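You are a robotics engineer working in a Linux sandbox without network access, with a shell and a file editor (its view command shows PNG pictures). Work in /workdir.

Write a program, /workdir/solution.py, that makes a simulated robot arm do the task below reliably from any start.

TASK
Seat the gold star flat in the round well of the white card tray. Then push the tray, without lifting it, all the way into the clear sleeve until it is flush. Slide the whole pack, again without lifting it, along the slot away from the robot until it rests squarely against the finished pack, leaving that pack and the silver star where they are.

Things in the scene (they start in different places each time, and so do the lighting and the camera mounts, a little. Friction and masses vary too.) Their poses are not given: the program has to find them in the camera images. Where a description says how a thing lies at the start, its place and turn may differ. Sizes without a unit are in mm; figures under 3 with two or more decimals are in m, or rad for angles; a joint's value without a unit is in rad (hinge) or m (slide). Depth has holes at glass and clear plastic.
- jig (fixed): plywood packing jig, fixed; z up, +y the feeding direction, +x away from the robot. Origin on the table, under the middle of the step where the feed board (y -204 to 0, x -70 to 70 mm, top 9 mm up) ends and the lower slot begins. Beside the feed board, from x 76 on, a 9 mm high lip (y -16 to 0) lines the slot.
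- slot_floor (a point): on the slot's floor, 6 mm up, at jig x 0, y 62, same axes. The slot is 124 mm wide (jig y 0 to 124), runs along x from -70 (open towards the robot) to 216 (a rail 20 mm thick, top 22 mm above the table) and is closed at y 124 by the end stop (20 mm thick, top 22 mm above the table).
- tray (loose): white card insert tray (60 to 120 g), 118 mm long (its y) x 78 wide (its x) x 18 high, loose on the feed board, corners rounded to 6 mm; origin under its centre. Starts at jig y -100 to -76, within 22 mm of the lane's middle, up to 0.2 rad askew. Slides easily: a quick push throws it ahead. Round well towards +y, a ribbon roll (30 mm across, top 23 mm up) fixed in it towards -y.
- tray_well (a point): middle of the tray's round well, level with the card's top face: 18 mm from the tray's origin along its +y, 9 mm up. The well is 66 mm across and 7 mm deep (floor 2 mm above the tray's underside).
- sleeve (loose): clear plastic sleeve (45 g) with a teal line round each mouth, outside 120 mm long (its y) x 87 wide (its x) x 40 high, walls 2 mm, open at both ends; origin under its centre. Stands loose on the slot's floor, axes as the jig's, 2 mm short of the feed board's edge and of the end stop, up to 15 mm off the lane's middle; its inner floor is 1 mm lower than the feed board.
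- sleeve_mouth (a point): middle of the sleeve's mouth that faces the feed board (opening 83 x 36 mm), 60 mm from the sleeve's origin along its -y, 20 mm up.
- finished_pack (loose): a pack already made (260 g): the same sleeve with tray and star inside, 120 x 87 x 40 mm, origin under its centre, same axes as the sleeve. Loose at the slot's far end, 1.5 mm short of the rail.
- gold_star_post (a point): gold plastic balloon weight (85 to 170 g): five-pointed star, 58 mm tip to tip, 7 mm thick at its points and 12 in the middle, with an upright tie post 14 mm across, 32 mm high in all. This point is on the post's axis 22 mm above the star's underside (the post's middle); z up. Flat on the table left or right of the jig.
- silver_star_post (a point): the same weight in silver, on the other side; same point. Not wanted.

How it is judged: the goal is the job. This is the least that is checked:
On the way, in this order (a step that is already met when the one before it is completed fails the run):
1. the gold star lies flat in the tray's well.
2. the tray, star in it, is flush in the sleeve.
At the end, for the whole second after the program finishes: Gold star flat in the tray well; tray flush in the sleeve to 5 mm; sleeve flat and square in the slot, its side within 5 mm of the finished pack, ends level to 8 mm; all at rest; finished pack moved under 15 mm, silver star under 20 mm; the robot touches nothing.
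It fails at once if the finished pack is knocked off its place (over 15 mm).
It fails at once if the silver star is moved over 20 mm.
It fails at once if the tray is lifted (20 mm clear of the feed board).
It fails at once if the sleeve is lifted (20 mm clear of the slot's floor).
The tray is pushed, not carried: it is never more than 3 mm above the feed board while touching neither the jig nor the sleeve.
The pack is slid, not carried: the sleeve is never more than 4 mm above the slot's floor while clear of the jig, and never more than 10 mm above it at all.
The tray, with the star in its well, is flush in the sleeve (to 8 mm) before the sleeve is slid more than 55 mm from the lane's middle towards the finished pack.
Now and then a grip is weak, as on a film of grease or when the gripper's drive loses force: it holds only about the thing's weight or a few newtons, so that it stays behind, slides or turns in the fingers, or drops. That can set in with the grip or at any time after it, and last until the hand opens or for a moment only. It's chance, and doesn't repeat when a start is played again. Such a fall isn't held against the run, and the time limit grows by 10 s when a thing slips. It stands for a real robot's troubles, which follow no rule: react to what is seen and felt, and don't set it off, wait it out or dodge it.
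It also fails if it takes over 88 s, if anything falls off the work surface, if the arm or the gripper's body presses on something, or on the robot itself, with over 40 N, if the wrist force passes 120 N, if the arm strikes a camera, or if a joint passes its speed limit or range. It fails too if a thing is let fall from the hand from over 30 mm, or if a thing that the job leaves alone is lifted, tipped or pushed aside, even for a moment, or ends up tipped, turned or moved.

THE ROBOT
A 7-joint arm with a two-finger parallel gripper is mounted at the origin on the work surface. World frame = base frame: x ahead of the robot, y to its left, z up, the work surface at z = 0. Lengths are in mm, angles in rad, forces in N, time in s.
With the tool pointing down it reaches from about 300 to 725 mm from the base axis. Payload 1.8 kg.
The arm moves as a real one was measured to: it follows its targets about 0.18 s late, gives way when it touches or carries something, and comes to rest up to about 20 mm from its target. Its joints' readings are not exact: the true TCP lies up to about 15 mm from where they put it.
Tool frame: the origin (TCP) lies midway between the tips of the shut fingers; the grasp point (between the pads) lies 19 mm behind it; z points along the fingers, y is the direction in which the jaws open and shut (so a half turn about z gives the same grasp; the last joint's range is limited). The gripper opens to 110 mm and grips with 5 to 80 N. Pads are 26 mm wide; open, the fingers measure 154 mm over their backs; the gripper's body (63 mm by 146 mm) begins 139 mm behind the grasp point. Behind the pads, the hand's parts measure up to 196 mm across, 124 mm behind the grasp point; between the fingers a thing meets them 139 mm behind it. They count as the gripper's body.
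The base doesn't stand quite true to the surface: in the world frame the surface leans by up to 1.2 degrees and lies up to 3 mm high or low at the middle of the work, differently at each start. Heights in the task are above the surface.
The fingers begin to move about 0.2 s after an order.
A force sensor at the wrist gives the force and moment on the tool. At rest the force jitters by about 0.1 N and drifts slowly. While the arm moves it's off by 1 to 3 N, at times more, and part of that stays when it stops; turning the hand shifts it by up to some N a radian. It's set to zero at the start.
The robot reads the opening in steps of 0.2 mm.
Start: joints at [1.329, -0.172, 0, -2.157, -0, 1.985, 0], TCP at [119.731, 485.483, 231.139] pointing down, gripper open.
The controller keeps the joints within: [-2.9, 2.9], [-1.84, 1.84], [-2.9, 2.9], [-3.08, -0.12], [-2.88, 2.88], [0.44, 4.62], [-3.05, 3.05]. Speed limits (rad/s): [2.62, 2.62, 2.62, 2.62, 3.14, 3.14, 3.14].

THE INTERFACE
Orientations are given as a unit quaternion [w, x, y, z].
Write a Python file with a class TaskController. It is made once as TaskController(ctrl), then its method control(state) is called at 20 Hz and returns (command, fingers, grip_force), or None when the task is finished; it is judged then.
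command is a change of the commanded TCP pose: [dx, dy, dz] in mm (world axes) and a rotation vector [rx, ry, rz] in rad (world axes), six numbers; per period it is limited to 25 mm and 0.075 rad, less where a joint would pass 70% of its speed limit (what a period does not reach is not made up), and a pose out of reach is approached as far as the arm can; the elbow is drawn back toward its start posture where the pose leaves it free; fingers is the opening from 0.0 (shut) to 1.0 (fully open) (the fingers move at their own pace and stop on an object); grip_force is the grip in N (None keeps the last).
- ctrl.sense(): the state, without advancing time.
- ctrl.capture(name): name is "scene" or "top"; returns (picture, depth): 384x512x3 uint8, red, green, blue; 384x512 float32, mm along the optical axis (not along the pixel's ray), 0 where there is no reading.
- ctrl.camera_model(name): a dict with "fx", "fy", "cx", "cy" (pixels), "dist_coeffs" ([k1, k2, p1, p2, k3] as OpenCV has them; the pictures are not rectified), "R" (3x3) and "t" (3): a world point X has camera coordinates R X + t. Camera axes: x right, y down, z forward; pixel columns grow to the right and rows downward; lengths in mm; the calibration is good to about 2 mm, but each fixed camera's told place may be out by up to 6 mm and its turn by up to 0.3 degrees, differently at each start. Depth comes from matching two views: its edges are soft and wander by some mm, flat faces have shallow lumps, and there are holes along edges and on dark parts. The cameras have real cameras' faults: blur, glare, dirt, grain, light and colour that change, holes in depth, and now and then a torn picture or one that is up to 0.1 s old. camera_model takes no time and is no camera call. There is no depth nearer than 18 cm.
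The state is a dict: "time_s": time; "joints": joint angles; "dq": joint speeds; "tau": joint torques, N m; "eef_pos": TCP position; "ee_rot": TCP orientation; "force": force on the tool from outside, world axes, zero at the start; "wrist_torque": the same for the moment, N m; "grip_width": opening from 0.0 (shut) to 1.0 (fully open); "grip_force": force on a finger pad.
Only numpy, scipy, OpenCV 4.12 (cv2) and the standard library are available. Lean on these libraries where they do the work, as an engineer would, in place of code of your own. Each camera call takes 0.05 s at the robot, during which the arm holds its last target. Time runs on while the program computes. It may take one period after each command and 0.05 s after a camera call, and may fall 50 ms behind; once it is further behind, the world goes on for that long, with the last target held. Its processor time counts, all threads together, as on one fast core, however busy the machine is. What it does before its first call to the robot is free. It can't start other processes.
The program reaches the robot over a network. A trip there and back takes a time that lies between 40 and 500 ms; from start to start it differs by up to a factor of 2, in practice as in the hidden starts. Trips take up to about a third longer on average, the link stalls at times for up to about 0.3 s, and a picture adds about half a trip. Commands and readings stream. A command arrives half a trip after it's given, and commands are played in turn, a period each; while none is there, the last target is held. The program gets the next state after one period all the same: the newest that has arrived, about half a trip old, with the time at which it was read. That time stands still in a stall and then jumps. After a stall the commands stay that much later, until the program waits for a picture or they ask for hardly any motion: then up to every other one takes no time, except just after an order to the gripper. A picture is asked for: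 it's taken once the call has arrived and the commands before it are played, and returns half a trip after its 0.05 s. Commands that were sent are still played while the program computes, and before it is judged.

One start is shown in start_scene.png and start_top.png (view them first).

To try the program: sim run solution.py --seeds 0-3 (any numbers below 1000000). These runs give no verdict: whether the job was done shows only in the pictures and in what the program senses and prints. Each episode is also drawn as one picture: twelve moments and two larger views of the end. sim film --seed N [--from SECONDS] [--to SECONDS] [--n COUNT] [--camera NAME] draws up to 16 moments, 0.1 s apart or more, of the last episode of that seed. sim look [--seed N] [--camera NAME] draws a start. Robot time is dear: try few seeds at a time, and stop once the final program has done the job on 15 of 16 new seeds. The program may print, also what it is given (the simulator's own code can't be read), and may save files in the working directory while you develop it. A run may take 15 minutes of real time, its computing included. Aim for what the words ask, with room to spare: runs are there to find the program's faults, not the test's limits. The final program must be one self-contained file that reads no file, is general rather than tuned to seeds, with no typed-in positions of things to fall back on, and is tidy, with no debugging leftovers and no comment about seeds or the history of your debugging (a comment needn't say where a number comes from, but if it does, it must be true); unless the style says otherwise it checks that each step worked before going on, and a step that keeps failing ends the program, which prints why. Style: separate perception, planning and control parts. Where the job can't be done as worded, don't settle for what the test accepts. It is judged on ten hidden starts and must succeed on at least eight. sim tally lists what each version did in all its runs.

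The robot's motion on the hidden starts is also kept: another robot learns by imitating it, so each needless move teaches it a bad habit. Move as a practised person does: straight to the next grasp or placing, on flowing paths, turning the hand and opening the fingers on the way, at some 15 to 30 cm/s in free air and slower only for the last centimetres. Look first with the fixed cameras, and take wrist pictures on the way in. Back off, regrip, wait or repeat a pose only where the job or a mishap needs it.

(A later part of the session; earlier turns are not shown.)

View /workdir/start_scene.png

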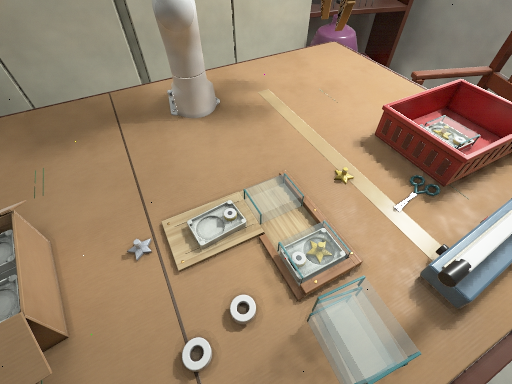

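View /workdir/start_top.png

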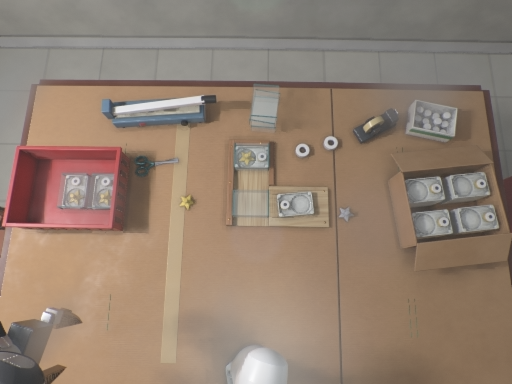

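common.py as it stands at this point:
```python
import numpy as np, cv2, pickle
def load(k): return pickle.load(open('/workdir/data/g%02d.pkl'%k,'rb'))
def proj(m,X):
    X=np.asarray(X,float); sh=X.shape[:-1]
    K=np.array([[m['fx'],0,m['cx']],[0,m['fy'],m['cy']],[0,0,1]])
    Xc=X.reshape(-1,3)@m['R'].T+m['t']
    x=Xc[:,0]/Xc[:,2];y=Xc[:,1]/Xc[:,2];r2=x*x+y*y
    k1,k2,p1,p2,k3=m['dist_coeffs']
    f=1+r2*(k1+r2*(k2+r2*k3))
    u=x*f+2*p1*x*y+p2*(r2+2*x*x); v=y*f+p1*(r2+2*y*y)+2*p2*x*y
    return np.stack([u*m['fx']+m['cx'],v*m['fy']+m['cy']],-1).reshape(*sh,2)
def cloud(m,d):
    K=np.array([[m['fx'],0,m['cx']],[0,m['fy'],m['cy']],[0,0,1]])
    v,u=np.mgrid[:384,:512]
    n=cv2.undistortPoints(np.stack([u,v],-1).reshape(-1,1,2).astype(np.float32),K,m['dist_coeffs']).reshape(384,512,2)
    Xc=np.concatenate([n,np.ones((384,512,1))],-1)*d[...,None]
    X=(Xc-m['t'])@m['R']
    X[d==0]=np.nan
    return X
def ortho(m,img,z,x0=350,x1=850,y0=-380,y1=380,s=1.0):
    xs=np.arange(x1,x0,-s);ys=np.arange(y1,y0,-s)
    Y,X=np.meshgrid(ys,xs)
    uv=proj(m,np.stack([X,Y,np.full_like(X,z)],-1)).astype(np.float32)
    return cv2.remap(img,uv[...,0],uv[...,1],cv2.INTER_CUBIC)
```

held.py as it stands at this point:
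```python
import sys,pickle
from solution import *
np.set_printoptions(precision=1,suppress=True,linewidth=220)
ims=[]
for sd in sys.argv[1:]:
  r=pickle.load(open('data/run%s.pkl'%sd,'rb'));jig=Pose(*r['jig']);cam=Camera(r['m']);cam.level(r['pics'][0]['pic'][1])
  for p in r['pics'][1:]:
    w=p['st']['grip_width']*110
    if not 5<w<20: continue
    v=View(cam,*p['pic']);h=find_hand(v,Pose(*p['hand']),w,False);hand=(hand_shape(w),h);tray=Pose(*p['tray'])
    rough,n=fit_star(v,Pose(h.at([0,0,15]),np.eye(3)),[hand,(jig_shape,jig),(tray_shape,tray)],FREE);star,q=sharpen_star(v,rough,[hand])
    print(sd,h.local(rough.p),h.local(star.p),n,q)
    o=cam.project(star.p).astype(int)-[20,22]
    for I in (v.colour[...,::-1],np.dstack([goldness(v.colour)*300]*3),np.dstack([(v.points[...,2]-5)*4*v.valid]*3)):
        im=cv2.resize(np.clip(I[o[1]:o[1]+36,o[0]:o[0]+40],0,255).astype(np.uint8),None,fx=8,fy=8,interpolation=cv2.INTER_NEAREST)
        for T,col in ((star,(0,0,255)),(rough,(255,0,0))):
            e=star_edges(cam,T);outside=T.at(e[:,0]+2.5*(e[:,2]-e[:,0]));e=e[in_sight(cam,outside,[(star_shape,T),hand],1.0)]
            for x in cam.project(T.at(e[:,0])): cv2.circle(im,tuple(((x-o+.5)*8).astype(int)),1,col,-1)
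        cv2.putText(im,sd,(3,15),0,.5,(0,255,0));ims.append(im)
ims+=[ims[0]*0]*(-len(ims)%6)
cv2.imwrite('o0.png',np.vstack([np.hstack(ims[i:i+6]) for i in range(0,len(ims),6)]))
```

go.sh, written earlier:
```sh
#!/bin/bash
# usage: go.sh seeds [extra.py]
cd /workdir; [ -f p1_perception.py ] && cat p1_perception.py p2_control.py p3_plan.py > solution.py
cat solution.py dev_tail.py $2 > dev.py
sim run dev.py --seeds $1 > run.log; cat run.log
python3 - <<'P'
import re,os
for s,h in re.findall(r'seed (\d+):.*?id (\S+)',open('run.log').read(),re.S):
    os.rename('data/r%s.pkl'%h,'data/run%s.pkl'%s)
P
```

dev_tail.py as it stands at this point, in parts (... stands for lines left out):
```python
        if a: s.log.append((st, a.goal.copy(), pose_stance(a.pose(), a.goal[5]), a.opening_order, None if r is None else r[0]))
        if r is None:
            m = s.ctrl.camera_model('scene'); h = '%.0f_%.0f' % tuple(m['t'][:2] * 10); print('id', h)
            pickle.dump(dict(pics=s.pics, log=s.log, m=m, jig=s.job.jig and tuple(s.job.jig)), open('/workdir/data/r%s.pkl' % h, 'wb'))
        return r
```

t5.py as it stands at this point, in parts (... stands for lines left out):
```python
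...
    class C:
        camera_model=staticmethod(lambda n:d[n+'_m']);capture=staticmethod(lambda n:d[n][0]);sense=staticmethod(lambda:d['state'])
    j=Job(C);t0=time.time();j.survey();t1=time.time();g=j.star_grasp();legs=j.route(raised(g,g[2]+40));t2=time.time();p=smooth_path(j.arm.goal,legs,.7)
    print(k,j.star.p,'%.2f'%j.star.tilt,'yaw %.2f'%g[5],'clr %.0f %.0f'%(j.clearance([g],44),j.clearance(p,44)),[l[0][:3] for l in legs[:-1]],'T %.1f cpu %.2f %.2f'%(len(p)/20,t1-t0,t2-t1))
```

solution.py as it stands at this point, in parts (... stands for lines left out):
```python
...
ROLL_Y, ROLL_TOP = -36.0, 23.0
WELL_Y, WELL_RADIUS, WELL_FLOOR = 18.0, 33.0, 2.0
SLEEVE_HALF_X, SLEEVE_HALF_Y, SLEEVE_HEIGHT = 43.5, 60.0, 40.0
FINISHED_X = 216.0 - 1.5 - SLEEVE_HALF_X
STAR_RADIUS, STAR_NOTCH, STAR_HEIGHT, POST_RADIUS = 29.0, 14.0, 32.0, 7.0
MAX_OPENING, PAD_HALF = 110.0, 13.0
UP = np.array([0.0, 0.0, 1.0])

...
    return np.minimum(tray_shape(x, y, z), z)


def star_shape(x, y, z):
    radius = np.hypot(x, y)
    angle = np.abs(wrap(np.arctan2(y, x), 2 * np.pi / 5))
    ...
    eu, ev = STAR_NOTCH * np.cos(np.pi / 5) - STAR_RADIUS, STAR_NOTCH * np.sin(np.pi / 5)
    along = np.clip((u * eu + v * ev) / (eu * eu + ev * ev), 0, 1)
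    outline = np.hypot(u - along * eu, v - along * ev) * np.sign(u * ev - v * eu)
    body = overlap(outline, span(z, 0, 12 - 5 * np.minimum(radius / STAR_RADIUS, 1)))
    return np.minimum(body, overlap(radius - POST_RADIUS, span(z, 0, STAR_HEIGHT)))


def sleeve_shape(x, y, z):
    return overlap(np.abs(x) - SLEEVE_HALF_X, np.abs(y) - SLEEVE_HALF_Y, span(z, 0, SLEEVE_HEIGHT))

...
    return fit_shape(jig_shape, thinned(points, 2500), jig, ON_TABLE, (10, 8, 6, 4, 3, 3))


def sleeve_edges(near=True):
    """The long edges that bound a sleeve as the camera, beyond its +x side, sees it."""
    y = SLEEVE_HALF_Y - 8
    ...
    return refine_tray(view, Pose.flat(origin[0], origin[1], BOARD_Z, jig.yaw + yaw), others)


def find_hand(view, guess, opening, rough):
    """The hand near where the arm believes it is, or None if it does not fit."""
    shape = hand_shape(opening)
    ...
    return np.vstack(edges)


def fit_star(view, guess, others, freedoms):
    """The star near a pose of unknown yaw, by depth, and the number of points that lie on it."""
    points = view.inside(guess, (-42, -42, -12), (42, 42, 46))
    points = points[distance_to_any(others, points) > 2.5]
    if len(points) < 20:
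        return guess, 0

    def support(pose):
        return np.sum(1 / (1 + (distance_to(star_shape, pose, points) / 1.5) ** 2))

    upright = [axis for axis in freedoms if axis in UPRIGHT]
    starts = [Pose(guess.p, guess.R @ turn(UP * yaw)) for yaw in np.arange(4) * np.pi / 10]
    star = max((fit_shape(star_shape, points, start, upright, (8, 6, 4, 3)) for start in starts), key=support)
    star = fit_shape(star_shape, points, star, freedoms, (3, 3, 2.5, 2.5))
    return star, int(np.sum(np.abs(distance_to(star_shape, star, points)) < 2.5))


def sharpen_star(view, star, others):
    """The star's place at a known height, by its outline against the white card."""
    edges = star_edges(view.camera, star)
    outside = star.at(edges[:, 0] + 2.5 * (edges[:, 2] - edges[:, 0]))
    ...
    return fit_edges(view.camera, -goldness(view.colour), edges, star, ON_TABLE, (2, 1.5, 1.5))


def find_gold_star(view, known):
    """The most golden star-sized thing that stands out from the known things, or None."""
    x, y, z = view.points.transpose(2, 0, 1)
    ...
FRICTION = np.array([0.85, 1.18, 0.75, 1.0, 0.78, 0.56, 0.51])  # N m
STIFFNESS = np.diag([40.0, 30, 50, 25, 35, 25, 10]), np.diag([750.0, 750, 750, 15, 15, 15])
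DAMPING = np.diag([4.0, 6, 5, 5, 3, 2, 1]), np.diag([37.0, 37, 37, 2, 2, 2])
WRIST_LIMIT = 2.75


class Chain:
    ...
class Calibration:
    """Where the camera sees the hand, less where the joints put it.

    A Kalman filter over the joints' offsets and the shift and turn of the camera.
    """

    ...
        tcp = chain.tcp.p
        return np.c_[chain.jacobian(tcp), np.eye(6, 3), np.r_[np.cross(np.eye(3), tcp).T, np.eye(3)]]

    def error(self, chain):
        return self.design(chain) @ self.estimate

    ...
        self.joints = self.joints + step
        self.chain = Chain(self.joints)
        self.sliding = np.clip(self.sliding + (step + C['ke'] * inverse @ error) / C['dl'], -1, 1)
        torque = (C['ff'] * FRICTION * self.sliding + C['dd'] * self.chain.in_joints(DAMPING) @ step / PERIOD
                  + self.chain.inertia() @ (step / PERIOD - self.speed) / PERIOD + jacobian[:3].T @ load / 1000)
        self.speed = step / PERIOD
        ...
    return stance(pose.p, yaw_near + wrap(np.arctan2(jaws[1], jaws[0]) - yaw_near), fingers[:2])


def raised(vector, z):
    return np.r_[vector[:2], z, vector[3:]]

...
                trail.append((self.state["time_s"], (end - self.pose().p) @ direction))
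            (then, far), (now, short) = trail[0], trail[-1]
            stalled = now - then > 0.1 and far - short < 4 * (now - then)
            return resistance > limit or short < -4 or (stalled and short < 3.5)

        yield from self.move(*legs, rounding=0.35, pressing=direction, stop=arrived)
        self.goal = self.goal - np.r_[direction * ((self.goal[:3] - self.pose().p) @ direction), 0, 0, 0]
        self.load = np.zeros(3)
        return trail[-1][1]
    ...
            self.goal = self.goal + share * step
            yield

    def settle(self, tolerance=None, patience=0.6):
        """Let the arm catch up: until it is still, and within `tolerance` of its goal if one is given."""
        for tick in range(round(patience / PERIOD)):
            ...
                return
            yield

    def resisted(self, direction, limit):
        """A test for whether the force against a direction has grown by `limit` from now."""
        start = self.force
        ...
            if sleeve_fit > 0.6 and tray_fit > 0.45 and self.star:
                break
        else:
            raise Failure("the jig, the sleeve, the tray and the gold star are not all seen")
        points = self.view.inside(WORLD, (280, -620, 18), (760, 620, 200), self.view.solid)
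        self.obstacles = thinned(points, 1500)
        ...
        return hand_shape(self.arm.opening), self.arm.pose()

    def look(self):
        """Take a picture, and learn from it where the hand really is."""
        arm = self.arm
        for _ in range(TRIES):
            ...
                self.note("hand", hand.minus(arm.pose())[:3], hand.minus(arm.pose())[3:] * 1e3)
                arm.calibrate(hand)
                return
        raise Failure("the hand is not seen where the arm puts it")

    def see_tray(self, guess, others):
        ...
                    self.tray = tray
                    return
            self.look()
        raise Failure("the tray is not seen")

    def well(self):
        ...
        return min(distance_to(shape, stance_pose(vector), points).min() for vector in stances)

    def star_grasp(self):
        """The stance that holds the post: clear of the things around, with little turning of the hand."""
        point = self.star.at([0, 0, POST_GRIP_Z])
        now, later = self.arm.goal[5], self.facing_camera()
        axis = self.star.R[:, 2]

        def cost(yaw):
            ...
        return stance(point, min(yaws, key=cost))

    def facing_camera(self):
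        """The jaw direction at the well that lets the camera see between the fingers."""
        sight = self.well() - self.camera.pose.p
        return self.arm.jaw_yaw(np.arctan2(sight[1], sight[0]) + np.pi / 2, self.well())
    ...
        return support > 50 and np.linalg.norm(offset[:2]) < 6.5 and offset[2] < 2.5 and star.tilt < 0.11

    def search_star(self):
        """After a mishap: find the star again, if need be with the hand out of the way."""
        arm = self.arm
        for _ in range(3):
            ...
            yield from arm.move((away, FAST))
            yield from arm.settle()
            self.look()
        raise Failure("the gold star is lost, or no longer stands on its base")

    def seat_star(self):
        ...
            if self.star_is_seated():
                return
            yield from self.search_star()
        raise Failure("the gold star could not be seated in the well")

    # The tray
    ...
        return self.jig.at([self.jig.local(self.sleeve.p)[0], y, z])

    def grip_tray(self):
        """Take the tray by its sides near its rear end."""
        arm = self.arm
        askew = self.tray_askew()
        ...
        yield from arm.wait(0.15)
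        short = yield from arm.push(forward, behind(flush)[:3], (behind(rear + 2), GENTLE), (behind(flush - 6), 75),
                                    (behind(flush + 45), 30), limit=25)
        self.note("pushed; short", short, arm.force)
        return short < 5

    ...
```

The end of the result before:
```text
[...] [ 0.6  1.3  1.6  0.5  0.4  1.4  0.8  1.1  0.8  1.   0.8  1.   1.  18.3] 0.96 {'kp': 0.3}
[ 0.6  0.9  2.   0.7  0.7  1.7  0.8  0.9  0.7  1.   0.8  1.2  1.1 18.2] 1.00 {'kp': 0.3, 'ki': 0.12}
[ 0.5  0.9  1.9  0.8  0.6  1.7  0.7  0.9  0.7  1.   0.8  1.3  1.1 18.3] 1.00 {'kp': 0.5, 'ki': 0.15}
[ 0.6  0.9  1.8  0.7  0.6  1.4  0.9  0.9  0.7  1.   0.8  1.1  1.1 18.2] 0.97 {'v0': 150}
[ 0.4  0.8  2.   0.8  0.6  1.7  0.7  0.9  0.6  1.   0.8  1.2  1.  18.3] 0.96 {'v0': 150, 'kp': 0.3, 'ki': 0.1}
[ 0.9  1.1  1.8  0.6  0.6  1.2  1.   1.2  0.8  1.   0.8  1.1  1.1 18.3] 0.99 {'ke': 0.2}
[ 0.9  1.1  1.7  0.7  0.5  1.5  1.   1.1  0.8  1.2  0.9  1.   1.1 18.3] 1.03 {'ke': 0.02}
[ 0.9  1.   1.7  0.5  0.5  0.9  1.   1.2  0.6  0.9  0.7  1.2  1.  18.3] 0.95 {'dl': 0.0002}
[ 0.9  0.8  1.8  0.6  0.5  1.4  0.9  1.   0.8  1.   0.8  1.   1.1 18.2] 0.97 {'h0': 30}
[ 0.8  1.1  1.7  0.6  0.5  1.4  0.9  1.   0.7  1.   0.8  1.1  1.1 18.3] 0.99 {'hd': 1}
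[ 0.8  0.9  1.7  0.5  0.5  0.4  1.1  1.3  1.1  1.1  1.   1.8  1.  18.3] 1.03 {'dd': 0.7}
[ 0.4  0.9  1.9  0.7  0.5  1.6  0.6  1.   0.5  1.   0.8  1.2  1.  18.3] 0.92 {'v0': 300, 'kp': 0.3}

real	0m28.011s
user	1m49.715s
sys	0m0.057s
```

```bash
cd /workdir; python3 - <<'E'
import re
s=open('p2_control.py').read()
s=re.sub(r"C = dict\(.*\n","",s)
for k,v in dict(a='0.48',hd='0.4',h0='15.0',v0='150',ki='0.08',ke='0.06',dl='0.0003',kp='0.25',dd='0.9').items(): s=s.replace("C['%s']"%k,v)
s=s.replace("C['ff'] * FRICTION","FRICTION")
a=s.index("    A Kalman filter");b=s.index("    def error(self")
s=s[:a]+'''    A Kalman filter over the joints' offsets, the shift and turn of the camera, and the gripper's
    offset on the flange.
    """

    def __init__(self):
        self.estimate = np.r_[np.zeros(13), GRIPPER_OFFSET]
        self.covariance = np.diag(np.square([0.012] * 7 + [4.0] * 3 + [0.004] * 3 + [1.2] * 2))
        self.sightings = 0

    @staticmethod
    def design(chain):
        point, axes = chain.tcp
        camera_turn = np.r_[np.cross(np.eye(3), point).T, np.eye(3)]
        return np.c_[chain.jacobian(point), np.eye(6, 3), camera_turn, np.eye(6, 3) @ axes[:, :2]]

'''+s[b:]
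s=s.replace("WRIST_LIMIT = 2.75","WRIST_LIMIT = 2.75\nGRIPPER_OFFSET = (-1.8, -1.2)")
a=s.index("    def settle(");b=s.index("    def resisted")
s=s[:a]+'''    def settle(self):
        """Let the arm catch up with its goal and come to rest."""
        for tick in range(20):
            chain = Chain(self.state["joints"])
            speed = np.linalg.norm(chain.jacobian(chain.tcp.p)[:3] @ self.state["dq"])
            if tick >= 3 and speed < 10 and np.linalg.norm(self.pose().p - self.goal[:3]) < 12:
                return
            yield

'''+s[b:]
s=s.replace("(stalled and short < 3.5)","(stalled and short < 3)")
s=s.replace('''def raised(''','''def shifted(vector, shift):
    return vector + np.r_[shift, 0, 0, 0]


def raised(''')
s=s.replace("self.goal = self.goal - np.r_[direction * ((self.goal[:3] - self.pose().p) @ direction), 0, 0, 0]","self.goal = shifted(self.goal, direction * ((self.pose().p - self.goal[:3]) @ direction))")
open('p2_control.py','w').write(s)

s=open('p1_perception.py').read()
a=s.index("def sleeve_edges");b=s.index("def ring(")
s=s[:a]+'''def find_sleeve(view, jig, x, reach, near_side_free=True):
    """The sleeve within `reach` pixels of jig x, and how well it fits (0 to 1).

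    The hole that it leaves in the depth gives its long sides, the teal lines give its ends.
    """
    half_x, half_y, top = SLEEVE_HALF_X, SLEEVE_HALF_Y, SLEEVE_HEIGHT
    sides = [segment((-half_x, 8 - half_y, top), (-half_x, half_y - 8, top), (-1, 0, 0))]
    if near_side_free:
        sides.append(segment((half_x, 8 - half_y, 0), (half_x, half_y - 8, 0), (1, 0, 0)))
    ends = [segment((5 - half_x, end * half_y, top), (half_x - 5, end * half_y, top), (0, end, 0))
            for end in (-1, 1)]
    sleeve = Pose(jig.at([x, SLOT_MIDDLE, SLOT_Z]), jig.R)
    not_hole = 1 - cv2.blur(view.holes, (3, 3))
    sleeve, fit = fit_edges(view.camera, not_hole, np.vstack(sides), sleeve, ON_TABLE, (reach, reach, 3, 2, 2))
    not_teal = np.log((view.colour[..., 0] + 8) / (view.colour[..., 1] + 8))
    by_ends, _ = fit_edges(view.camera, not_teal, np.vstack(ends), sleeve, [1], (2, 1.5))
    return Pose(sleeve.at([0, sleeve.local(by_ends.p)[1], 0]), sleeve.R), fit


'''+s[b:]
s=s.replace("def star_shape(x, y, z):","def star_shape(x, y, z, underside=0.0):").replace("span(z, 0, 12 - 5","span(z, underside, 12 - 5")
s=s.replace('''def sleeve_shape(''','''def deep_star_shape(x, y, z):
    """The star drawn out downwards, so that points of its top cannot be taken for its underside."""
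    return star_shape(x, y, z, underside=-25.0)


def sleeve_shape(''')
a=s.index("def fit_star(");b=s.index("def sharpen_star")
s=s[:a]+'''def fit_star(view, guess, others, freedoms):
    """The star near a pose of unknown yaw, by depth, and the number of points that lie on it."""
    points = view.inside(guess, (-42, -42, -12), (42, 42, 46))
    points = points[distance_to_any(others, points) > 2.5]
    if len(points) < 20:
        return guess, 0

    def support(pose):
        return np.sum(1 / (1 + (distance_to(star_shape, pose, points) / 1.5) ** 2))

    upright = [axis for axis in freedoms if axis in UPRIGHT]
    starts = [Pose(guess.p, turn(UP * yaw)) for yaw in np.arange(4) * np.pi / 10]
    star = max((fit_shape(deep_star_shape, points, start, upright, (10, 8, 6, 4, 3)) for start in starts),
               key=support)
    star = fit_shape(star_shape, points, star, freedoms, (3, 3, 2.5, 2.5))
    return star, int(np.sum(np.abs(distance_to(star_shape, star, points)) < 2.5))


'''+s[b:]
a=s.index("def find_gold_star")
s=s[:a]+'''def find_stars(view, known):
    """The stars that stand out from the known things, as (goldness over the table's, pose), gold first."""
    x, y, z = view.points.transpose(2, 0, 1)
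    mask = view.valid & (span(x, 280, 730) < 0) & (np.abs(y) < 520) & (z > 15)
    mask[mask] = distance_to_any(known, view.points[mask].astype(float)) > 7
    _, labels, boxes, _ = cv2.connectedComponentsWithStats(mask.astype(np.uint8))
    gold = goldness(view.colour)
    table_gold = np.median(gold[view.valid & (np.abs(z) < 3)])
    stars = []
    for label in 1 + np.flatnonzero(span(boxes[1:, cv2.CC_STAT_AREA], 8, 900) < 0):
        u, v, width, height, _ = boxes[label]
        window = np.s_[v:v + height, u:u + width]
        blob = labels[window] == label
        points = view.points[window][blob].astype(float)
        top = np.percentile(points[:, 2], 90)
        if not 25 < top < 88 or np.ptp(points[:, :2], axis=0).max() > 75:
            continue
        head = points[points[:, 2] > top - 4].mean(0)
        star, support = fit_star(view, Pose.flat(*head[:2], top + 1 - STAR_HEIGHT, 0), known, FREE)
        if star.p[2] < 2.5:
            star, support = fit_star(view, Pose.flat(*head[:2], 0, 0), known, ON_TABLE)
        if support > 25 and star.tilt < 0.7:
            stars.append((np.median(gold[window][blob]) - table_gold, star))
    return sorted(stars, key=lambda found: -found[0])
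'''
open('p1_perception.py','w').write(s)
E
cat > p3_plan.py <<'E'


# ------------------------------------------------------------------------------------------------
# Planning: what is known of the scene
# ------------------------------------------------------------------------------------------------
TRIES = 4
POST_GRIP_Z = 15.0  # fingertips above the underside of the star that they hold


class Scene:
    """The latest poses of the things, and the looks that keep them up to date."""

    def __init__(self, ctrl):
        self.ctrl = ctrl
        for _ in range(TRIES):
            picture, depth = ctrl.capture("scene")
            self.camera = Camera(ctrl.camera_model("scene"))
            table = self.camera.level(depth)
            self.view = View(self.camera, picture, depth)
            self.jig = find_jig(self.view)
            self.sleeve, sleeve_fit = find_sleeve(self.view, self.jig, 0.0, 7)
            self.tray, tray_fit = find_tray(self.view, self.jig)
            stars = find_stars(self.view, self.things())
            note("survey", self.jig.p, self.jig.yaw, sleeve_fit, tray_fit, self.jig.local(self.tray.p), [(round(float(g), 2), s.p) for g, s in stars])
            if sleeve_fit > 0.6 and tray_fit > 0.45 and stars and stars[0][0] > -0.03:
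                break
        else:
            raise Failure("the jig, the sleeve, the tray and the gold star are not all seen")
        self.star = stars[0][1]
        self.bystanders = [star for _, star in stars[1:]]
        points = self.view.inside(WORLD, (280, -620, 18), (760, 620, 200), self.view.solid)
        self.obstacles = thinned(points[np.linalg.norm(points - self.star.p, axis=1) > 45], 1500)
        self.arm = Arm(ctrl.sense(), table)

    def packs(self):
        finished = Pose(self.jig.at([FINISHED_X, SLOT_MIDDLE, SLOT_Z]), self.jig.R)
        return [(sleeve_shape, self.sleeve), (sleeve_shape, finished)]

    def things(self):
        return [(jig_shape, self.jig), (tray_shape, self.tray), *self.packs()]

    def hand(self):
        return hand_shape(self.arm.opening), self.arm.pose()

    def well(self):
        return well_of(self.tray)

    def tray_y(self):
        return self.jig.local(self.tray.p)[1]

    def tray_askew(self):
        """The tray's turn from the lane. Either of its ends may lead."""
        return wrap(self.tray.yaw - self.jig.yaw, np.pi)

    def sleeve_x(self):
        return self.jig.local(self.sleeve.p)[0]

    def in_lane(self, y, z):
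        """A point in line with the sleeve."""
        return self.jig.at([self.sleeve_x(), y, z])

    def tray_in_lane(self, y, z=BOARD_Z):
        """The tray's pose once it is in line with the sleeve."""
        return Pose(self.in_lane(y, z), turn(-UP * self.tray_askew()) @ self.tray.R)

    def clearance(self, stances, opening):
        """How near the hand comes to the things on the table."""
        x, y = np.meshgrid(np.linspace(-1, 1, 7) * SLEEVE_HALF_X, np.linspace(-1, 1, 9) * SLEEVE_HALF_Y)
        roof = np.c_[x.ravel(), y.ravel(), np.full(x.size, SLEEVE_HEIGHT)]
        points = np.vstack([self.obstacles] + [pose.at(roof) for _, pose in self.packs()])
        return min(distance_to(hand_shape(opening), stance_pose(vector), points).min() for vector in stances)

    def look(self):
        """Take a picture, and learn from it where the hand really is."""
        arm = self.arm
        for _ in range(TRIES):
            self.view = View(self.camera, *self.ctrl.capture("scene"))
            arm.sense(self.ctrl.sense())
            hand = find_hand(self.view, arm.pose(), arm.opening, rough=arm.calibration.sightings < 2)
            note("hand", hand and hand.minus(arm.pose())[:3], hand and hand.minus(arm.pose())[3:] * 1e3)
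            if hand:
                arm.calibrate(hand)
                return
        raise Failure("the hand is not seen where the arm puts it")

    def see_tray(self, guess):
        """Look, and find the tray: where it is expected, or else anywhere on the feed board."""
        for _ in range(TRIES):
            self.look()
            tray, fit = refine_tray(self.view, guess, [self.hand(), (star_shape, well_of(guess))])
            if fit < 0.5:
                note("tray lost", fit)
                tray, fit = find_tray(self.view, self.jig, [self.hand()])
            note("tray", self.jig.local(tray.p), wrap(tray.yaw - self.jig.yaw), "fit", fit, "moved", tray.p - guess.p)
            if fit >= 0.5:
                self.tray = tray
                return
        raise Failure("the tray is not seen")

    def see_sleeve(self):
        sleeve, fit = find_sleeve(self.view, self.jig, self.sleeve_x(), 5)
        note("sleeve", self.jig.local(sleeve.p), fit)
        if fit > 0.6:
            self.sleeve = sleeve

    def see_held_star(self):
        """Look, and return the pose of the star in the fingers, or None if it is not there."""
        for _ in range(2):
            self.look()
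            hand = self.hand()
            guess = Pose(hand[1].at([0, 0, POST_GRIP_Z + 3]), np.eye(3))
            rough, support = fit_star(self.view, guess, [hand, *self.things()], FREE)
            star, fit = sharpen_star(self.view, rough, [hand])
            note("held", hand[1].local(rough.p), hand[1].local(star.p), "tilt", rotvec(star.R), support, fit)
            if support > 40:
                return star if fit > 0.5 and np.linalg.norm(star.p - rough.p) < 5 else rough
        return None

    def see_star_seated(self):
        """Look: does the star lie flat on the floor of the well?"""
        self.see_tray(self.tray)
        well = self.well()
        rough, support = fit_star(self.view, well, [self.hand(), *self.things()], FREE)
        star, fit = sharpen_star(self.view, Pose.flat(*rough.p[:2], well.p[2], rough.yaw), [self.hand()])
        aside = np.linalg.norm(star.p - well.p)
        note("seated?", rough.p - well.p, rotvec(rough.R)[:2], rough.tilt, support, "colour", star.p - well.p, aside, fit)
        return support > 50 and rough.p[2] - well.p[2] < 1.5 and rough.tilt < 0.16 and aside < 6

    def see_stray_star(self):
        """Find the gold star anywhere in the latest picture. Returns whether it is seen."""
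        for gold, star in find_stars(self.view, [self.hand(), *self.things()]):
            note("stray", float(gold), star, self.jig.local(star.p))
            if gold > -0.08 and all(np.linalg.norm(star.p - other.p) > 30 for other in self.bystanders):
                self.star = star
                return True
        return False

    def see_pack(self):
        """Look at the pack near the slot's far end.

        Returns its gap to the finished pack, its turn in the slot and how far the tray is from flush.
        """
        for _ in range(TRIES):
            self.look()
            sleeve, sleeve_fit = find_sleeve(self.view, self.jig, self.sleeve_x(), 4, near_side_free=False)
            guess = Pose(sleeve.at([0, 0, 2]), self.tray.R)
            others = [self.hand(), (star_shape, well_of(guess))]
            tray, tray_fit = fit_tray_edges(self.view, guess, others, (3, 2, 1.5, 1.5))
            note("pack", self.jig.local(sleeve.p), sleeve.yaw - self.jig.yaw, sleeve_fit, "tray", sleeve.local(tray.p), tray_fit)
            if sleeve_fit > 0.6 and tray_fit > 0.4:
                self.sleeve, self.tray = sleeve, tray
                return PACK_HOME_X - self.sleeve_x(), wrap(sleeve.yaw - self.jig.yaw), sleeve.local(tray.p)[1]
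        raise Failure("the pack is not seen at the end of the slot")


# ------------------------------------------------------------------------------------------------
# Planning: the steps of the job
# ------------------------------------------------------------------------------------------------
POST_OPENING, RELEASE_OPENING, TRAY_OPENING, PUSH_OPENING = 44.0, 32.0, 98.0, 44.0
TRAY_GRIP_BACK = 38.0  # the pads hold the tray this far behind its middle
NOSE_IN = 22.0         # the tray is guided this far beyond the board's edge, then pushed from behind
TIPS_Z = BOARD_Z + 5.0
OVER_STAR_Z = BOARD_Z + WELL_FLOOR + STAR_HEIGHT + 14
OVER_SLEEVE_Z = SLOT_Z + SLEEVE_HEIGHT + 20


class Job:
    """Each step is a generator that yields once per period and returns whether it worked."""

    def __init__(self, scene):
        self.scene, self.arm = scene, scene.arm
        self.outward, self.forward = scene.jig.R[:, 0], scene.jig.R[:, 1]

    def run(self):
        yield from self.seat_star()
        yield from self.insert_tray()
        yield from self.deliver_pack()

    # The star

    def seat_star(self):
        for _ in range(TRIES + 1):
            if (yield from self.pick_star()) and (yield from self.carry_star()):
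                yield from self.lower_star()
            yield from self.let_go_of_star()
            if self.scene.see_star_seated():
                return
            print("The star is not in the well; looking for it.")
            yield from self.search_star()
        raise Failure("the gold star could not be seated in the well")

    def facing_camera(self):
        """The jaw direction at the well that lets the camera see between the fingers."""
        well = self.scene.well().p
        sight = well - self.scene.camera.pose.p
        return self.arm.jaw_yaw(np.arctan2(sight[1], sight[0]) + np.pi / 2, well)

    def star_grasp(self):
        """The stance that holds the post: clear of the things around, with little turning of the hand.

        A leaning star is taken along its lean, so that the pads set it upright.
        """
        star = self.scene.star
        point, now, later = star.at([0, 0, POST_GRIP_Z]), self.arm.goal[5], self.facing_camera()

        def cost(yaw):
            room = self.scene.clearance([stance(point, yaw)], POST_OPENING)
            lean_across = abs(np.cross(star.R[:, 2], [np.cos(yaw), np.sin(yaw), 0])[2])
            return (yaw - now) ** 2 + (yaw - later) ** 2 + 0.4 * max(0.0, 32 - room) + 20 * lean_across

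        yaws = [self.arm.jaw_yaw(yaw, point) for yaw in np.linspace(0, np.pi, 12, endpoint=False)]
        return stance(point, min(yaws, key=cost))

    def route(self, target):
        """Legs to a stance, as straight as the robot's own base and the things on the table allow."""
        start = self.arm.goal
        room = min(35, self.scene.clearance([start, target], POST_OPENING) - 3)
        for z in target[2] + np.arange(0, 160, 30):
            above = raised(target, z)
            course = (above - start)[:2]
            share = np.clip(-start[:2] @ course / max(course @ course, 1.0), 0, 1)
            bend = start + share * (above - start)
            bend[:2] *= max(1.0, 380 / np.linalg.norm(bend[:2]))
            legs = [(above, FAST), (target, FAST)]
            if 0.1 < share < 0.9:
                legs.insert(0, (bend, FAST))
            if self.scene.clearance(smooth_path(start, legs, 0.7)[::4], POST_OPENING) > room:
                break
        return legs

    def holding_star(self):
        return 3.5 < self.arm.opening < 20

    def pick_star(self):
        arm = self.arm
        grasp = self.star_grasp()
        arm.fingers(POST_OPENING)
        yield from arm.move(*self.route(shifted(grasp, 42 * UP)), rounding=0.7)
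        yield from arm.settle()
        self.scene.look()
        if not (yield from arm.move((shifted(grasp, 20 * UP), 90), (shifted(grasp, -0.5 * UP), 70),
                                    rounding=0.4, stop=arm.resisted(-UP, 8))):
            return False
        arm.fingers(0, 30)
        yield from arm.await_fingers()
        note("grasp", arm.pose().p - grasp[:3], arm.opening, arm.state["grip_force"], arm.force)
        return self.holding_star()

    def carry_star(self):
        arm, scene = self.arm, self.scene
        hover = stance(scene.well().p + (POST_GRIP_Z + 28) * UP, self.facing_camera())
        track = np.linspace(arm.goal[:3], hover[:3], 30) * [1, 1, 0] + SLOT_Z * UP
        over_sleeve = distance_to_any(scene.packs(), track).min() < STAR_RADIUS + 15
        highest = SLOT_Z + SLEEVE_HEIGHT if over_sleeve else BOARD_Z + ROLL_TOP
        height = max(highest + POST_GRIP_Z + 22, arm.goal[2] + 15)
        if np.linalg.norm(track[-1] - track[0]) < 12:
            height = hover[2]
        if (yield from arm.move((raised(arm.goal, height), 170), (raised(hover, height), FAST), (hover, NEAR),
                                stop=lambda: not self.holding_star())):
            yield from arm.settle()
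        return self.holding_star()

    def lower_star(self):
        """Line the star up with the well and set it down; if it is felt to land on the card, try again."""
        arm = self.arm
        for tries_left in (2, 1, 0):
            star = self.scene.see_held_star()
            if not star or not self.holding_star():
                return
            down = stance(arm.pose().p + self.scene.well().p - star.p, arm.goal[5])
            above = raised(down, min(arm.goal[2], down[2] + 16))
            yield from arm.move((above, 35), (shifted(down, -3 * UP), 32), rounding=0.35, pressing=UP,
                                stop=arm.resisted(-UP, 5))
            yield from arm.settle()
            note("down", arm.pose().p - down[:3], arm.force, arm.opening)
            if arm.pose().p[2] - down[2] < 3.5 or not self.holding_star() or not tries_left:
                return
            print("The star did not reach the floor of the well; lining it up again.")
            yield from arm.move((shifted(down, 26 * UP), NEAR), rounding=0.3)
            yield from arm.settle()

    def let_go_of_star(self):
        arm = self.arm
        arm.fingers(max(RELEASE_OPENING, arm.opening))
        yield from arm.wait(0.2)
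        yield from arm.move((raised(arm.goal, max(arm.goal[2] + 20, OVER_STAR_Z)), NEAR), rounding=0.35)
        yield from arm.settle()

    def search_star(self):
        """After a mishap: find the star again, if need be with the hand out of the way."""
        for _ in range(3):
            self.scene.see_sleeve()
            if self.scene.see_stray_star():
                return
            yield from self.arm.move((shifted(self.arm.goal, 60 * UP - 20 * self.outward), FAST))
            yield from self.arm.settle()
            self.scene.look()
        raise Failure("the gold star is lost, or no longer stands on its base")

    # The tray

    def insert_tray(self):
        scene = self.scene
        for _ in range(TRIES):
            if scene.tray_y() > TRAY_GRIP_BACK - PAD_HALF - 6:
                if (yield from self.push_tray(over_the_top=True)):
                    return
            elif ((yield from self.grip_tray()) and (yield from self.line_up_tray())
                  and (yield from self.start_tray()) and (yield from self.push_tray())):
                return
            print("The tray did not go in; looking at it again.")
            yield from self.recover_tray()
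        raise Failure("the tray could not be pushed into the sleeve")

    def recover_tray(self):
        """Draw a stuck tray out of the mouth if it can be reached, and make sure of the star."""
        scene = self.scene
        yield from self.stand_back()
        scene.see_tray(scene.tray)
        scene.see_sleeve()
        if scene.tray_y() > TRAY_GRIP_BACK - PAD_HALF - 6:
            return
        if scene.tray_y() > -TRAY_HALF_Y:
            if (yield from self.grip_tray()):
                yield from self.line_up_tray()
            yield from self.stand_back()
        if scene.tray_y() < -TRAY_HALF_Y and not scene.see_star_seated():
            yield from self.search_star()
            yield from self.seat_star()

    def stand_back(self):
        """Let go of the tray and rise to where the camera sees it well."""
        arm = self.arm
        arm.fingers(TRAY_OPENING)
        back = shifted(pose_stance(arm.pose(), arm.goal[5]), -8 * self.forward)
        high = stance([*back[:2], OVER_SLEEVE_Z + 10], back[5])
        yield from arm.wait(0.2)
        yield from arm.move((back, GENTLE), (high, 170), (stance(high[:3], self.facing_camera()), FAST), rounding=0.4)
        yield from arm.settle()

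    def grip_tray(self):
        """Take the tray by its sides near its rear end."""
        arm, scene = self.arm, self.scene
        askew = scene.tray_askew()
        frame = Pose.flat(*scene.tray.p, scene.jig.yaw + askew)
        point = frame.at([0, -TRAY_GRIP_BACK, TIPS_Z - BOARD_Z])
        grip = stance(point, arm.jaw_yaw(frame.yaw, point, -askew))
        arm.fingers(TRAY_OPENING)
        if not (yield from arm.move((raised(grip, max(arm.goal[2], OVER_STAR_Z)), FAST), (shifted(grip, 16 * UP), NEAR),
                                    (shifted(grip, -UP), 70), rounding=0.45, stop=arm.resisted(-UP, 9))):
            return False
        arm.fingers(0, 12)
        yield from arm.await_fingers()
        note("tray grip", arm.pose().p - grip[:3], arm.opening, arm.state["grip_force"], arm.force)
        return abs(arm.opening - 2 * TRAY_HALF_X) < 7

    def guiding(self, y, share=1.0):
        """The stance that has taken the held tray a share of its way into the lane at jig y.

        It is a little lower than the hand is now, so that the tray stays on the board.
        """
        tray, askew = self.scene.tray.p, share * self.scene.tray_askew()
        hand = pose_stance(self.arm.pose(), self.arm.goal[5])
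        point = tray + share * (self.scene.in_lane(y, BOARD_Z) - tray) + turn(-UP * askew) @ (hand[:3] - tray)
        return stance(point - 2 * UP, hand[5] - askew)

    def line_up_tray(self):
        """Slide the tray on the board until it stands square before the sleeve's mouth."""
        arm, scene = self.arm, self.scene
        y = -TRAY_HALF_Y - (20 if abs(scene.tray_askew()) > 0.6 else 10)
        for _ in range(2):
            legs = [(self.guiding(y, share), 90) for share in np.linspace(0, 1, 7)[1:]]
            yield from arm.move(*legs, rounding=0.45, pressing=UP, stop=arm.resisted(self.forward, 10))
            yield from arm.settle()
            scene.see_tray(scene.tray_in_lane(y - 3))
            aside = scene.sleeve.local(scene.tray.p)[0]
            note("lined", aside, scene.tray_askew(), arm.force, arm.pose().p[2])
            if abs(aside) < 5 and abs(scene.tray_askew()) < 0.07 and abs(scene.tray_y() - y) < 15:
                return True
        return False

    def start_tray(self):
        """Guide the tray's nose into the mouth."""
        arm, scene = self.arm, self.scene
        before = self.guiding(max(scene.tray_y(), -TRAY_HALF_Y - 3))
        inside = self.guiding(NOSE_IN - TRAY_HALF_Y)
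        free = yield from arm.move((before, 30), (inside, GENTLE), rounding=0.35, pressing=UP,
                                   stop=arm.resisted(self.forward, 7))
        note("nose in", free, arm.pose().p - inside[:3], arm.force)
        scene.tray = scene.tray_in_lane((NOSE_IN - 3 if free else 0) - TRAY_HALF_Y)
        return free

    def push_tray(self, over_the_top=False):
        """Get behind the tray and push it until it meets the end stop, flush in the sleeve."""
        arm, scene = self.arm, self.scene
        yaw = arm.jaw_yaw(scene.jig.yaw, scene.tray.p)

        def behind(rear):
            return stance(scene.in_lane(rear - PAD_HALF, TIPS_Z), yaw, 0.05 * self.forward[:2])

        rear, flush = scene.tray_y() - TRAY_HALF_Y, SLOT_WIDTH - 2 * TRAY_HALF_Y
        legs = [(behind(rear - 14), NEAR)]
        if over_the_top:
            legs.insert(0, (raised(legs[0][0], arm.goal[2]), FAST))
        arm.fingers(TRAY_OPENING)
        yield from arm.wait(0.15)
        yield from arm.move(*legs, rounding=0.35)
        arm.fingers(PUSH_OPENING, 30)
        yield from arm.await_fingers()
        if arm.opening > PUSH_OPENING + 15:
            return False
        short = yield from arm.push(self.forward, behind(flush)[:3], (behind(rear + 2), GENTLE),
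                                    (behind(flush - 6), 75), (behind(flush + 45), 30), limit=25)
        note("pushed; short", short, arm.force)
        scene.tray = scene.tray_in_lane(flush - short + TRAY_HALF_Y)
        return short < 3.5

    # The pack

    def deliver_pack(self):
        scene = self.scene
        yield from self.leave(-self.forward)
        for _ in range(TRIES):
            yield from self.slide_pack()
            yield from self.leave(-self.outward)
            yield from self.arm.settle()
            gap, askew, proud = scene.see_pack()
            if abs(proud) > 5:
                raise Failure(f"the tray is {abs(proud):.0f} mm from flush in the sleeve")
            if gap < 2.5 and abs(askew) < 0.03:
                print(f"Done: gap to the finished pack {max(gap, 0):.1f} mm, pack askew {askew:.3f} rad, "
                      f"tray {abs(proud):.1f} mm from flush.")
                return
            print("The pack is not home yet; sliding it again.")
        raise Failure("the pack could not be slid against the finished pack")

    def leaving(self, away):
        """Legs that take the fingers off what they have pushed, and up."""
        back = shifted(self.arm.goal, 22 * away)
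        return [(shifted(back, 6 * UP), NEAR), (raised(back, OVER_SLEEVE_Z), 170)]

    def behind_pack(self, x):
        """The stance that touches the near side of a pack whose middle is at jig x."""
        jig = self.scene.jig
        point = jig.at([x - SLEEVE_HALF_X - PAD_HALF, SLOT_MIDDLE + 1, TIPS_Z])
        return stance(point, self.arm.jaw_yaw(jig.yaw + np.pi / 2, point), 0.04 * self.outward[:2])

    def slide_pack(self, *lead_in):
        """Come down behind the pack and push it along the slot until it meets the finished pack."""
        arm, scene = self.arm, self.scene
        x = scene.sleeve_x()
        ready = self.behind_pack(x - 16)
        yield from arm.move(*lead_in, (raised(ready, OVER_SLEEVE_Z), FAST), (ready, NEAR), rounding=0.45,
                            stop=arm.resisted(-UP, 9))
        if arm.goal[2] > TIPS_Z + 5:
            return
        short = yield from arm.push(self.outward, self.behind_pack(PACK_HOME_X + 1.5)[:3],
                                    (self.behind_pack(x + 2), GENTLE),
                                    (self.behind_pack(max(x + 2, PACK_HOME_X - 6)), 80),
                                    (self.behind_pack(PACK_HOME_X + 25), 25), limit=10)
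        note("slid; short", short, arm.force)
        scene.sleeve = Pose(scene.jig.at([PACK_HOME_X + 1.5 - short, SLOT_MIDDLE, SLOT_Z]), scene.jig.R)


class TaskController:
    def __init__(self, ctrl):
        cv2.setNumThreads(1)
        self.ctrl, self.arm, self.steps = ctrl, None, None

    def control(self, state):
        try:
            if self.steps is None:
                job = Job(Scene(self.ctrl))
                self.arm, self.steps = job.arm, job.run()
            else:
                self.arm.sense(state)
            next(self.steps)
        except StopIteration:
            return None
        except Failure as failure:
            print(f"Stopped: {failure}.")
            return None
        return self.arm.output()
E
python3 - <<'E'
s=open('p3_plan.py').read()
s=s.replace('''        yield from self.leave(-self.forward)
        for _ in range(TRIES):
            yield from self.slide_pack()
            yield from self.leave(-self.outward)
''','''        lead_in = self.leaving(-self.forward)
        for _ in range(TRIES):
            yield from self.slide_pack(lead_in)
            yield from self.arm.move(*self.leaving(-self.outward), rounding=0.4)
''').replace('''sliding it again.")
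''','''sliding it again.")
            lead_in = []
''').replace("def slide_pack(self, *lead_in)","def slide_pack(self, lead_in)")
open('p3_plan.py','w').write(s)
s=open('p1_perception.py').read()
s=s.replace("FINISHED_X = 216.0 - 1.5 - SLEEVE_HALF_X\n","FINISHED_X = 216.0 - 1.5 - SLEEVE_HALF_X\nPACK_HOME_X = FINISHED_X - 2 * SLEEVE_HALF_X\n")
s=s.replace("def find_hand(",'''def well_of(tray):
    """The middle of the well's floor."""
    return Pose(tray.at([0, WELL_Y, WELL_FLOOR]), tray.R)


def find_hand(''')
open('p1_perception.py','w').write(s)
E
cat > dev_tail.py <<'E'


import pickle, time, traceback, os
np.set_printoptions(precision=2, suppress=True, linewidth=200)
NOW = [0.0]; SC = []
def note(*w):
    print('%5.1f' % NOW[0], *[('%.3f' % x if isinstance(x, float) else (np.r_[x.p, x.tilt] if isinstance(x, Pose) else x)) for x in w])
_si = Scene.__init__
def _init(s, c): SC[:] = [s]; _si(s, c)
Scene.__init__ = _init
_TC = TaskController
class TaskController(_TC):
    def __init__(s, ctrl):
        s.pics = []; s.log = []; s.real = ctrl
        class C:
            camera_model = staticmethod(ctrl.camera_model); sense = staticmethod(ctrl.sense)
            @staticmethod
            def capture(n):
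                r = ctrl.capture(n); j = SC[0]; ok = hasattr(j, 'arm')
                s.pics.append(dict(pic=r, st=ctrl.sense(), hand=ok and tuple(j.arm.pose()), tray=ok and tuple(j.tray), sleeve=ok and tuple(j.sleeve)))
                return r
        super().__init__(C)
    def control(s, st):
        NOW[0] = st['time_s']
        try: r = super().control(st)
        except Exception: print(traceback.format_exc()); r = None
        a = s.arm
        if a: s.log.append((st, a.goal.copy(), pose_stance(a.pose(), a.goal[5]), a.opening_order, None if r is None else r[0]))
        if r is None:
            m = s.real.camera_model('scene'); h = '%.0f_%.0f' % tuple(m['t'][:2] * 10); print('id', h)
            pickle.dump(dict(pics=s.pics, log=s.log, m=m, jig=tuple(SC[0].jig)), open('/workdir/data/r%s.pkl' % h, 'wb'))
        return r
E
cat > build.sh <<'E'
cd /workdir; cat p1_perception.py p2_control.py p3_plan.py > src.py; grep -v '^ *note(' src.py > solution.py
E
sed -i 's|^cd /workdir;.*|cd /workdir; bash build.sh|; s|^cat solution.py dev_tail|cat src.py dev_tail|' go.sh; bash build.sh
cat > t5.py <<'E'
from common import load
import src
from src import *
import time
np.set_printoptions(precision=1,suppress=True,linewidth=220)
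src.note=lambda *w: globals().update(W=w)
for k in range(40):
    d=load(k)
    class C:
        camera_model=staticmethod(lambda n:d[n+'_m']);capture=staticmethod(lambda n:d[n][0]);sense=staticmethod(lambda:d['state'])
    t0=time.time();s=Scene(C);j=Job(s);t1=time.time();g=j.star_grasp();legs=j.route(raised(g,g[2]+40));t2=time.time();p=smooth_path(j.arm.goal,legs,.7)
    print(k,W[-1],s.jig.local(s.sleeve.p),'yaw %.2f'%g[5],'clr %.0f %.0f'%(s.clearance([g],44),s.clearance(p,44)),'T %.1f cpu %.2f %.2f'%(len(p)/20,t1-t0,t2-t1))
E
OMP_NUM_THREADS=1 python3 t5.py | sed 's/array//g'; python3 held.py 1 6 11 3
```

```text
0 [(0.15, ([463. , 353.5,   0. ])), (-0.24, ([ 450.5, -378.1,    0. ]))] [ 9.  61.6  6. ] yaw 0.52 clr 60 55 T 2.2 cpu 0.19 0.01
1 [(0.37, ([ 575.6, -326.5,    0. ])), (-0.26, ([467.2, 367.8,   0. ]))] [-4.9 62.   6. ] yaw -1.05 clr 71 58 T 4.3 cpu 0.24 0.01
2 [(0.33, ([ 541.9, -352.6,    0. ])), (-0.27, ([513.5, 368.8,   0. ]))] [ 3.5 61.8  6. ] yaw -1.05 clr 46 50 T 4.4 cpu 0.17 0.01
3 [(0.3, ([382.5, 422.1,   0. ])), (-0.25, ([ 421.7, -310.5,    0. ]))] [-11.4  62.    6. ] yaw -1.05 clr 50 57 T 1.9 cpu 0.16 0.00
4 [(0.37, ([ 415.8, -275.7,    0. ])), (-0.19, ([468. , 390.6,   0. ]))] [ 3.4 62.2  6. ] yaw -1.05 clr 120 62 T 4.0 cpu 0.17 0.01
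5 [(0.33, ([375.5, 378.9,   0. ])), (-0.3, ([ 461.3, -358.7,    0. ]))] [-12.3  62.    6. ] yaw -1.05 clr 79 80 T 1.9 cpu 0.17 0.01
6 [(0.05, ([400.9, 276.7,   0. ])), (-0.25, ([ 476.7, -350.6,    0. ]))] [15.  61.4  6. ] yaw -1.05 clr 130 137 T 2.1 cpu 0.17 0.01
7 [(0.32, ([425.6, 294.8,   0. ])), (-0.28, ([ 474.4, -339.3,    0. ]))] [-5.5 61.7  6. ] yaw -1.05 clr 109 117 T 2.2 cpu 0.18 0.01
8 [(0.32, ([ 563.5, -257.4,    0. ])), (-0.21, ([481.7, 336. ,   0. ]))] [11.1 61.9  6. ] yaw 0.52 clr 108 65 T 4.1 cpu 0.18 0.01
9 [(0.34, ([ 382.6, -356.5,    0. ])), (-0.25, ([458.5, 357.1,   0. ]))] [ 7.1 61.7  6. ] yaw -1.05 clr 65 78 T 4.2 cpu 0.17 0.01
10 [(0.33, ([402.7, 269. ,   0. ])), (-0.25, ([ 458.4, -354.1,    0. ]))] [ 0.1 62.   6. ] yaw -1.05 clr 99 107 T 2.2 cpu 0.18 0.01
11 [(0.36, ([366. , 260.4,   0. ])), (-0.29, ([ 470. , -392.1,    0. ]))] [-10.1  61.8   6. ] yaw -1.05 clr 70 78 T 2.1 cpu 0.18 0.01
12 [(0.32, ([381.2, 382.6,   0. ])), (-0.26, ([ 516.3, -338.2,    0. ]))] [-4.2 61.8  6. ] yaw -1.05 clr 72 72 T 1.9 cpu 0.23 0.01
13 [(0.32, ([ 554.5, -290.4,    0. ])), (-0.21, ([461.1, 316.1,   0. ]))] [-12.6  62.2   6. ] yaw -1.05 clr 106 59 T 4.2 cpu 0.23 0.01
14 [(0.4, ([ 542.8, -265.2,    0. ])), (-0.26, ([484.7, 378.6,   0. ]))] [ 4.4 61.8  6. ] yaw -1.05 clr 98 51 T 4.0 cpu 0.23 0.01
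15 [(0.33, ([451.4, 302.6,   0. ])), (-0.26, ([ 491.5, -302.3,    0. ]))] [ 1.6 61.   6. ] yaw -1.05 clr 71 82 T 2.3 cpu 0.22 0.01
16 [(0.19, ([ 618.5, -315.7,    0. ])), (-0.21, ([506. , 323.7,   0. ]))] [ 4.3 62.1  6. ] yaw -1.05 clr 74 50 T 4.3 cpu 0.23 0.01
17 [(0.2, ([508. , 337.3,   0. ])), (-0.27, ([ 463.7, -340.1,    0. ]))] [-8.1 61.7  6. ] yaw -1.05 clr 59 58 T 2.4 cpu 0.22 0.01
18 [(0.27, ([413.3, 401. ,   0. ])), (-0.26, ([ 440.3, -333.6,    0. ]))] [14.2 62.   6. ] yaw -1.05 clr 41 41 T 2.0 cpu 0.21 0.01
19 [(0.27, ([545.4, 318.2,   0. ])), (-0.27, ([ 402.4, -335.3,    0. ]))] [-5.4 60.9  6. ] yaw -1.05 clr 78 64 T 2.5 cpu 0.21 0.01
20 [(0.35, ([ 523.4, -401.1,    0. ])), (-0.24, ([483.9, 333.1,   0. ]))] [-3.9 62.4  6. ] yaw 0.52 clr 36 40 T 4.5 cpu 0.22 0.01
21 [(0.26, ([ 494.5, -389.3,    0. ])), (-0.14, ([455.1, 361.5,   0. ]))] [ 3.1 61.7  6. ] yaw 0.52 clr 50 54 T 4.5 cpu 0.20 0.01
22 [(0.4, ([ 506.5, -296.2,    0. ])), (-0.14, ([474.1, 334.5,   0. ]))] [-1.2 61.8  6. ] yaw -1.05 clr 100 56 T 4.2 cpu 0.17 0.01
23 [(0.24, ([456.9, 391.8,   0. ])), (-0.26, ([ 448.8, -347. ,    0. ]))] [ 4. 61.  6.] yaw -0.52 clr 37 37 T 2.2 cpu 0.16 0.01
24 [(0.37, ([ 393.9, -264.8,    0. ])), (-0.13, ([398.5, 297.6,   0. ]))] [ 2.1 62.1  6. ] yaw -0.79 clr 86 89 T 3.9 cpu 0.17 0.01
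25 [(0.3, ([ 356.8, -254.3,    0. ])), (-0.25, ([445.7, 380. ,   0. ]))] [-13.2  61.3   6. ] yaw 0.52 clr 162 89 T 3.9 cpu 0.18 0.01
26 [(0.3, ([500.5, 351.1,   0. ])), (-0.27, ([ 393.5, -379.8,    0. ]))] [ 9.9 61.9  6. ] yaw -0.79 clr 57 62 T 2.4 cpu 0.22 0.01
27 [(0.31, ([443.4, 343. ,   0. ])), (-0.27, ([ 498.7, -338.4,    0. ]))] [13.2 61.5  6. ] yaw 0.52 clr 73 70 T 2.2 cpu 0.24 0.01
28 [(0.32, ([ 547.9, -300.1,    0. ])), (-0.18, ([479.9, 354.8,   0. ]))] [-13.3  61.1   6. ] yaw 0.52 clr 126 83 T 4.2 cpu 0.24 0.01
29 [(0.26, ([ 398.9, -279.6,    0. ])), (-0.2, ([471.8, 339.3,   0. ]))] [-11.3  61.9   6. ] yaw 0.52 clr 171 90 T 4.0 cpu 0.23 0.01
30 [(0.31, ([ 365. , -254.5,    0. ])), (-0.2, ([515.2, 375.4,   0. ]))] [ 8.8 61.5  6. ] yaw 0.52 clr 170 81 T 3.9 cpu 0.21 0.01
31 [(0.26, ([476. , 260.1,   0. ])), (-0.26, ([ 509.8, -379. ,    0. ]))] [ 5.9 61.4  6. ] yaw -0.79 clr 136 124 T 2.4 cpu 0.22 0.01
32 [(0.21, ([531.7, 369.7,   0. ])), (-0.28, ([ 508.8, -336.3,    0. ]))] [ 5.3 62.2  6. ] yaw 0.52 clr 45 35 T 2.5 cpu 0.22 0.01
33 [(0.3, ([ 461.8, -312. ,    0. ])), (-0.25, ([551.8, 339. ,   0. ]))] [ 2.2 61.9  6. ] yaw 0.52 clr 128 82 T 4.2 cpu 0.22 0.01
34 [(0.15, ([460.5, 329.3,   0. ])), (-0.23, ([ 425.4, -358.4,    0. ]))] [ 0.2 61.6  6. ] yaw -1.05 clr 65 75 T 2.2 cpu 0.17 0.01
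35 [(0.28, ([516.7, 263.2,   0. ])), (-0.27, ([ 511.3, -359. ,    0. ]))] [-11.   61.4   6. ] yaw -1.05 clr 121 106 T 2.5 cpu 0.16 0.01
36 [(0.37, ([ 460.5, -355.6,    0. ])), (-0.21, ([477.6, 342.5,   0. ]))] [ 4.8 61.8  6. ] yaw -1.05 clr 56 56 T 4.3 cpu 0.16 0.01
37 [(0.4, ([ 451.9, -268.7,    0. ])), (-0.22, ([494.3, 355.2,   0. ]))] [-5.3 61.7  6. ] yaw -1.05 clr 80 45 T 4.0 cpu 0.16 0.01
38 [(0.29, ([571. , 333.9,   0. ])), (-0.23, ([ 434.4, -363.7,    0. ]))] [13.7 62.3  6. ] yaw -1.05 clr 55 50 T 2.6 cpu 0.16 0.01
39 [(0.29, ([ 438.3, -248.1,    0. ])), (-0.23, ([485.7, 353. ,   0. ]))] [ 2.3 61.4  6. ] yaw 0.52 clr 186 81 T 3.9 cpu 0.16 0.01
1 [-1.1 -0.5 15.5] [-0.9 -1.  15.5] 125 0.9622641509433962
6 [-3.4  1.6 14.6] [-3.   0.2 14.6] 99 0.9411764705882353
11 [ 0.6 -0.1 14. ] [ 1.4 -1.8 14. ] 115 0.9230769230769231
3 [ 1.5 -0.9 14.5] [ 7.4 -2.7 14.4] 86 0.9791666666666666
3 [ 2.5 -3.  13.7] [ 7.8 -3.8 13.7] 91 0.9795918367346939
3 [ 2.  -0.9 21.1] [ 0.6 -1.1 21.1] 127 0.9622641509433962
```

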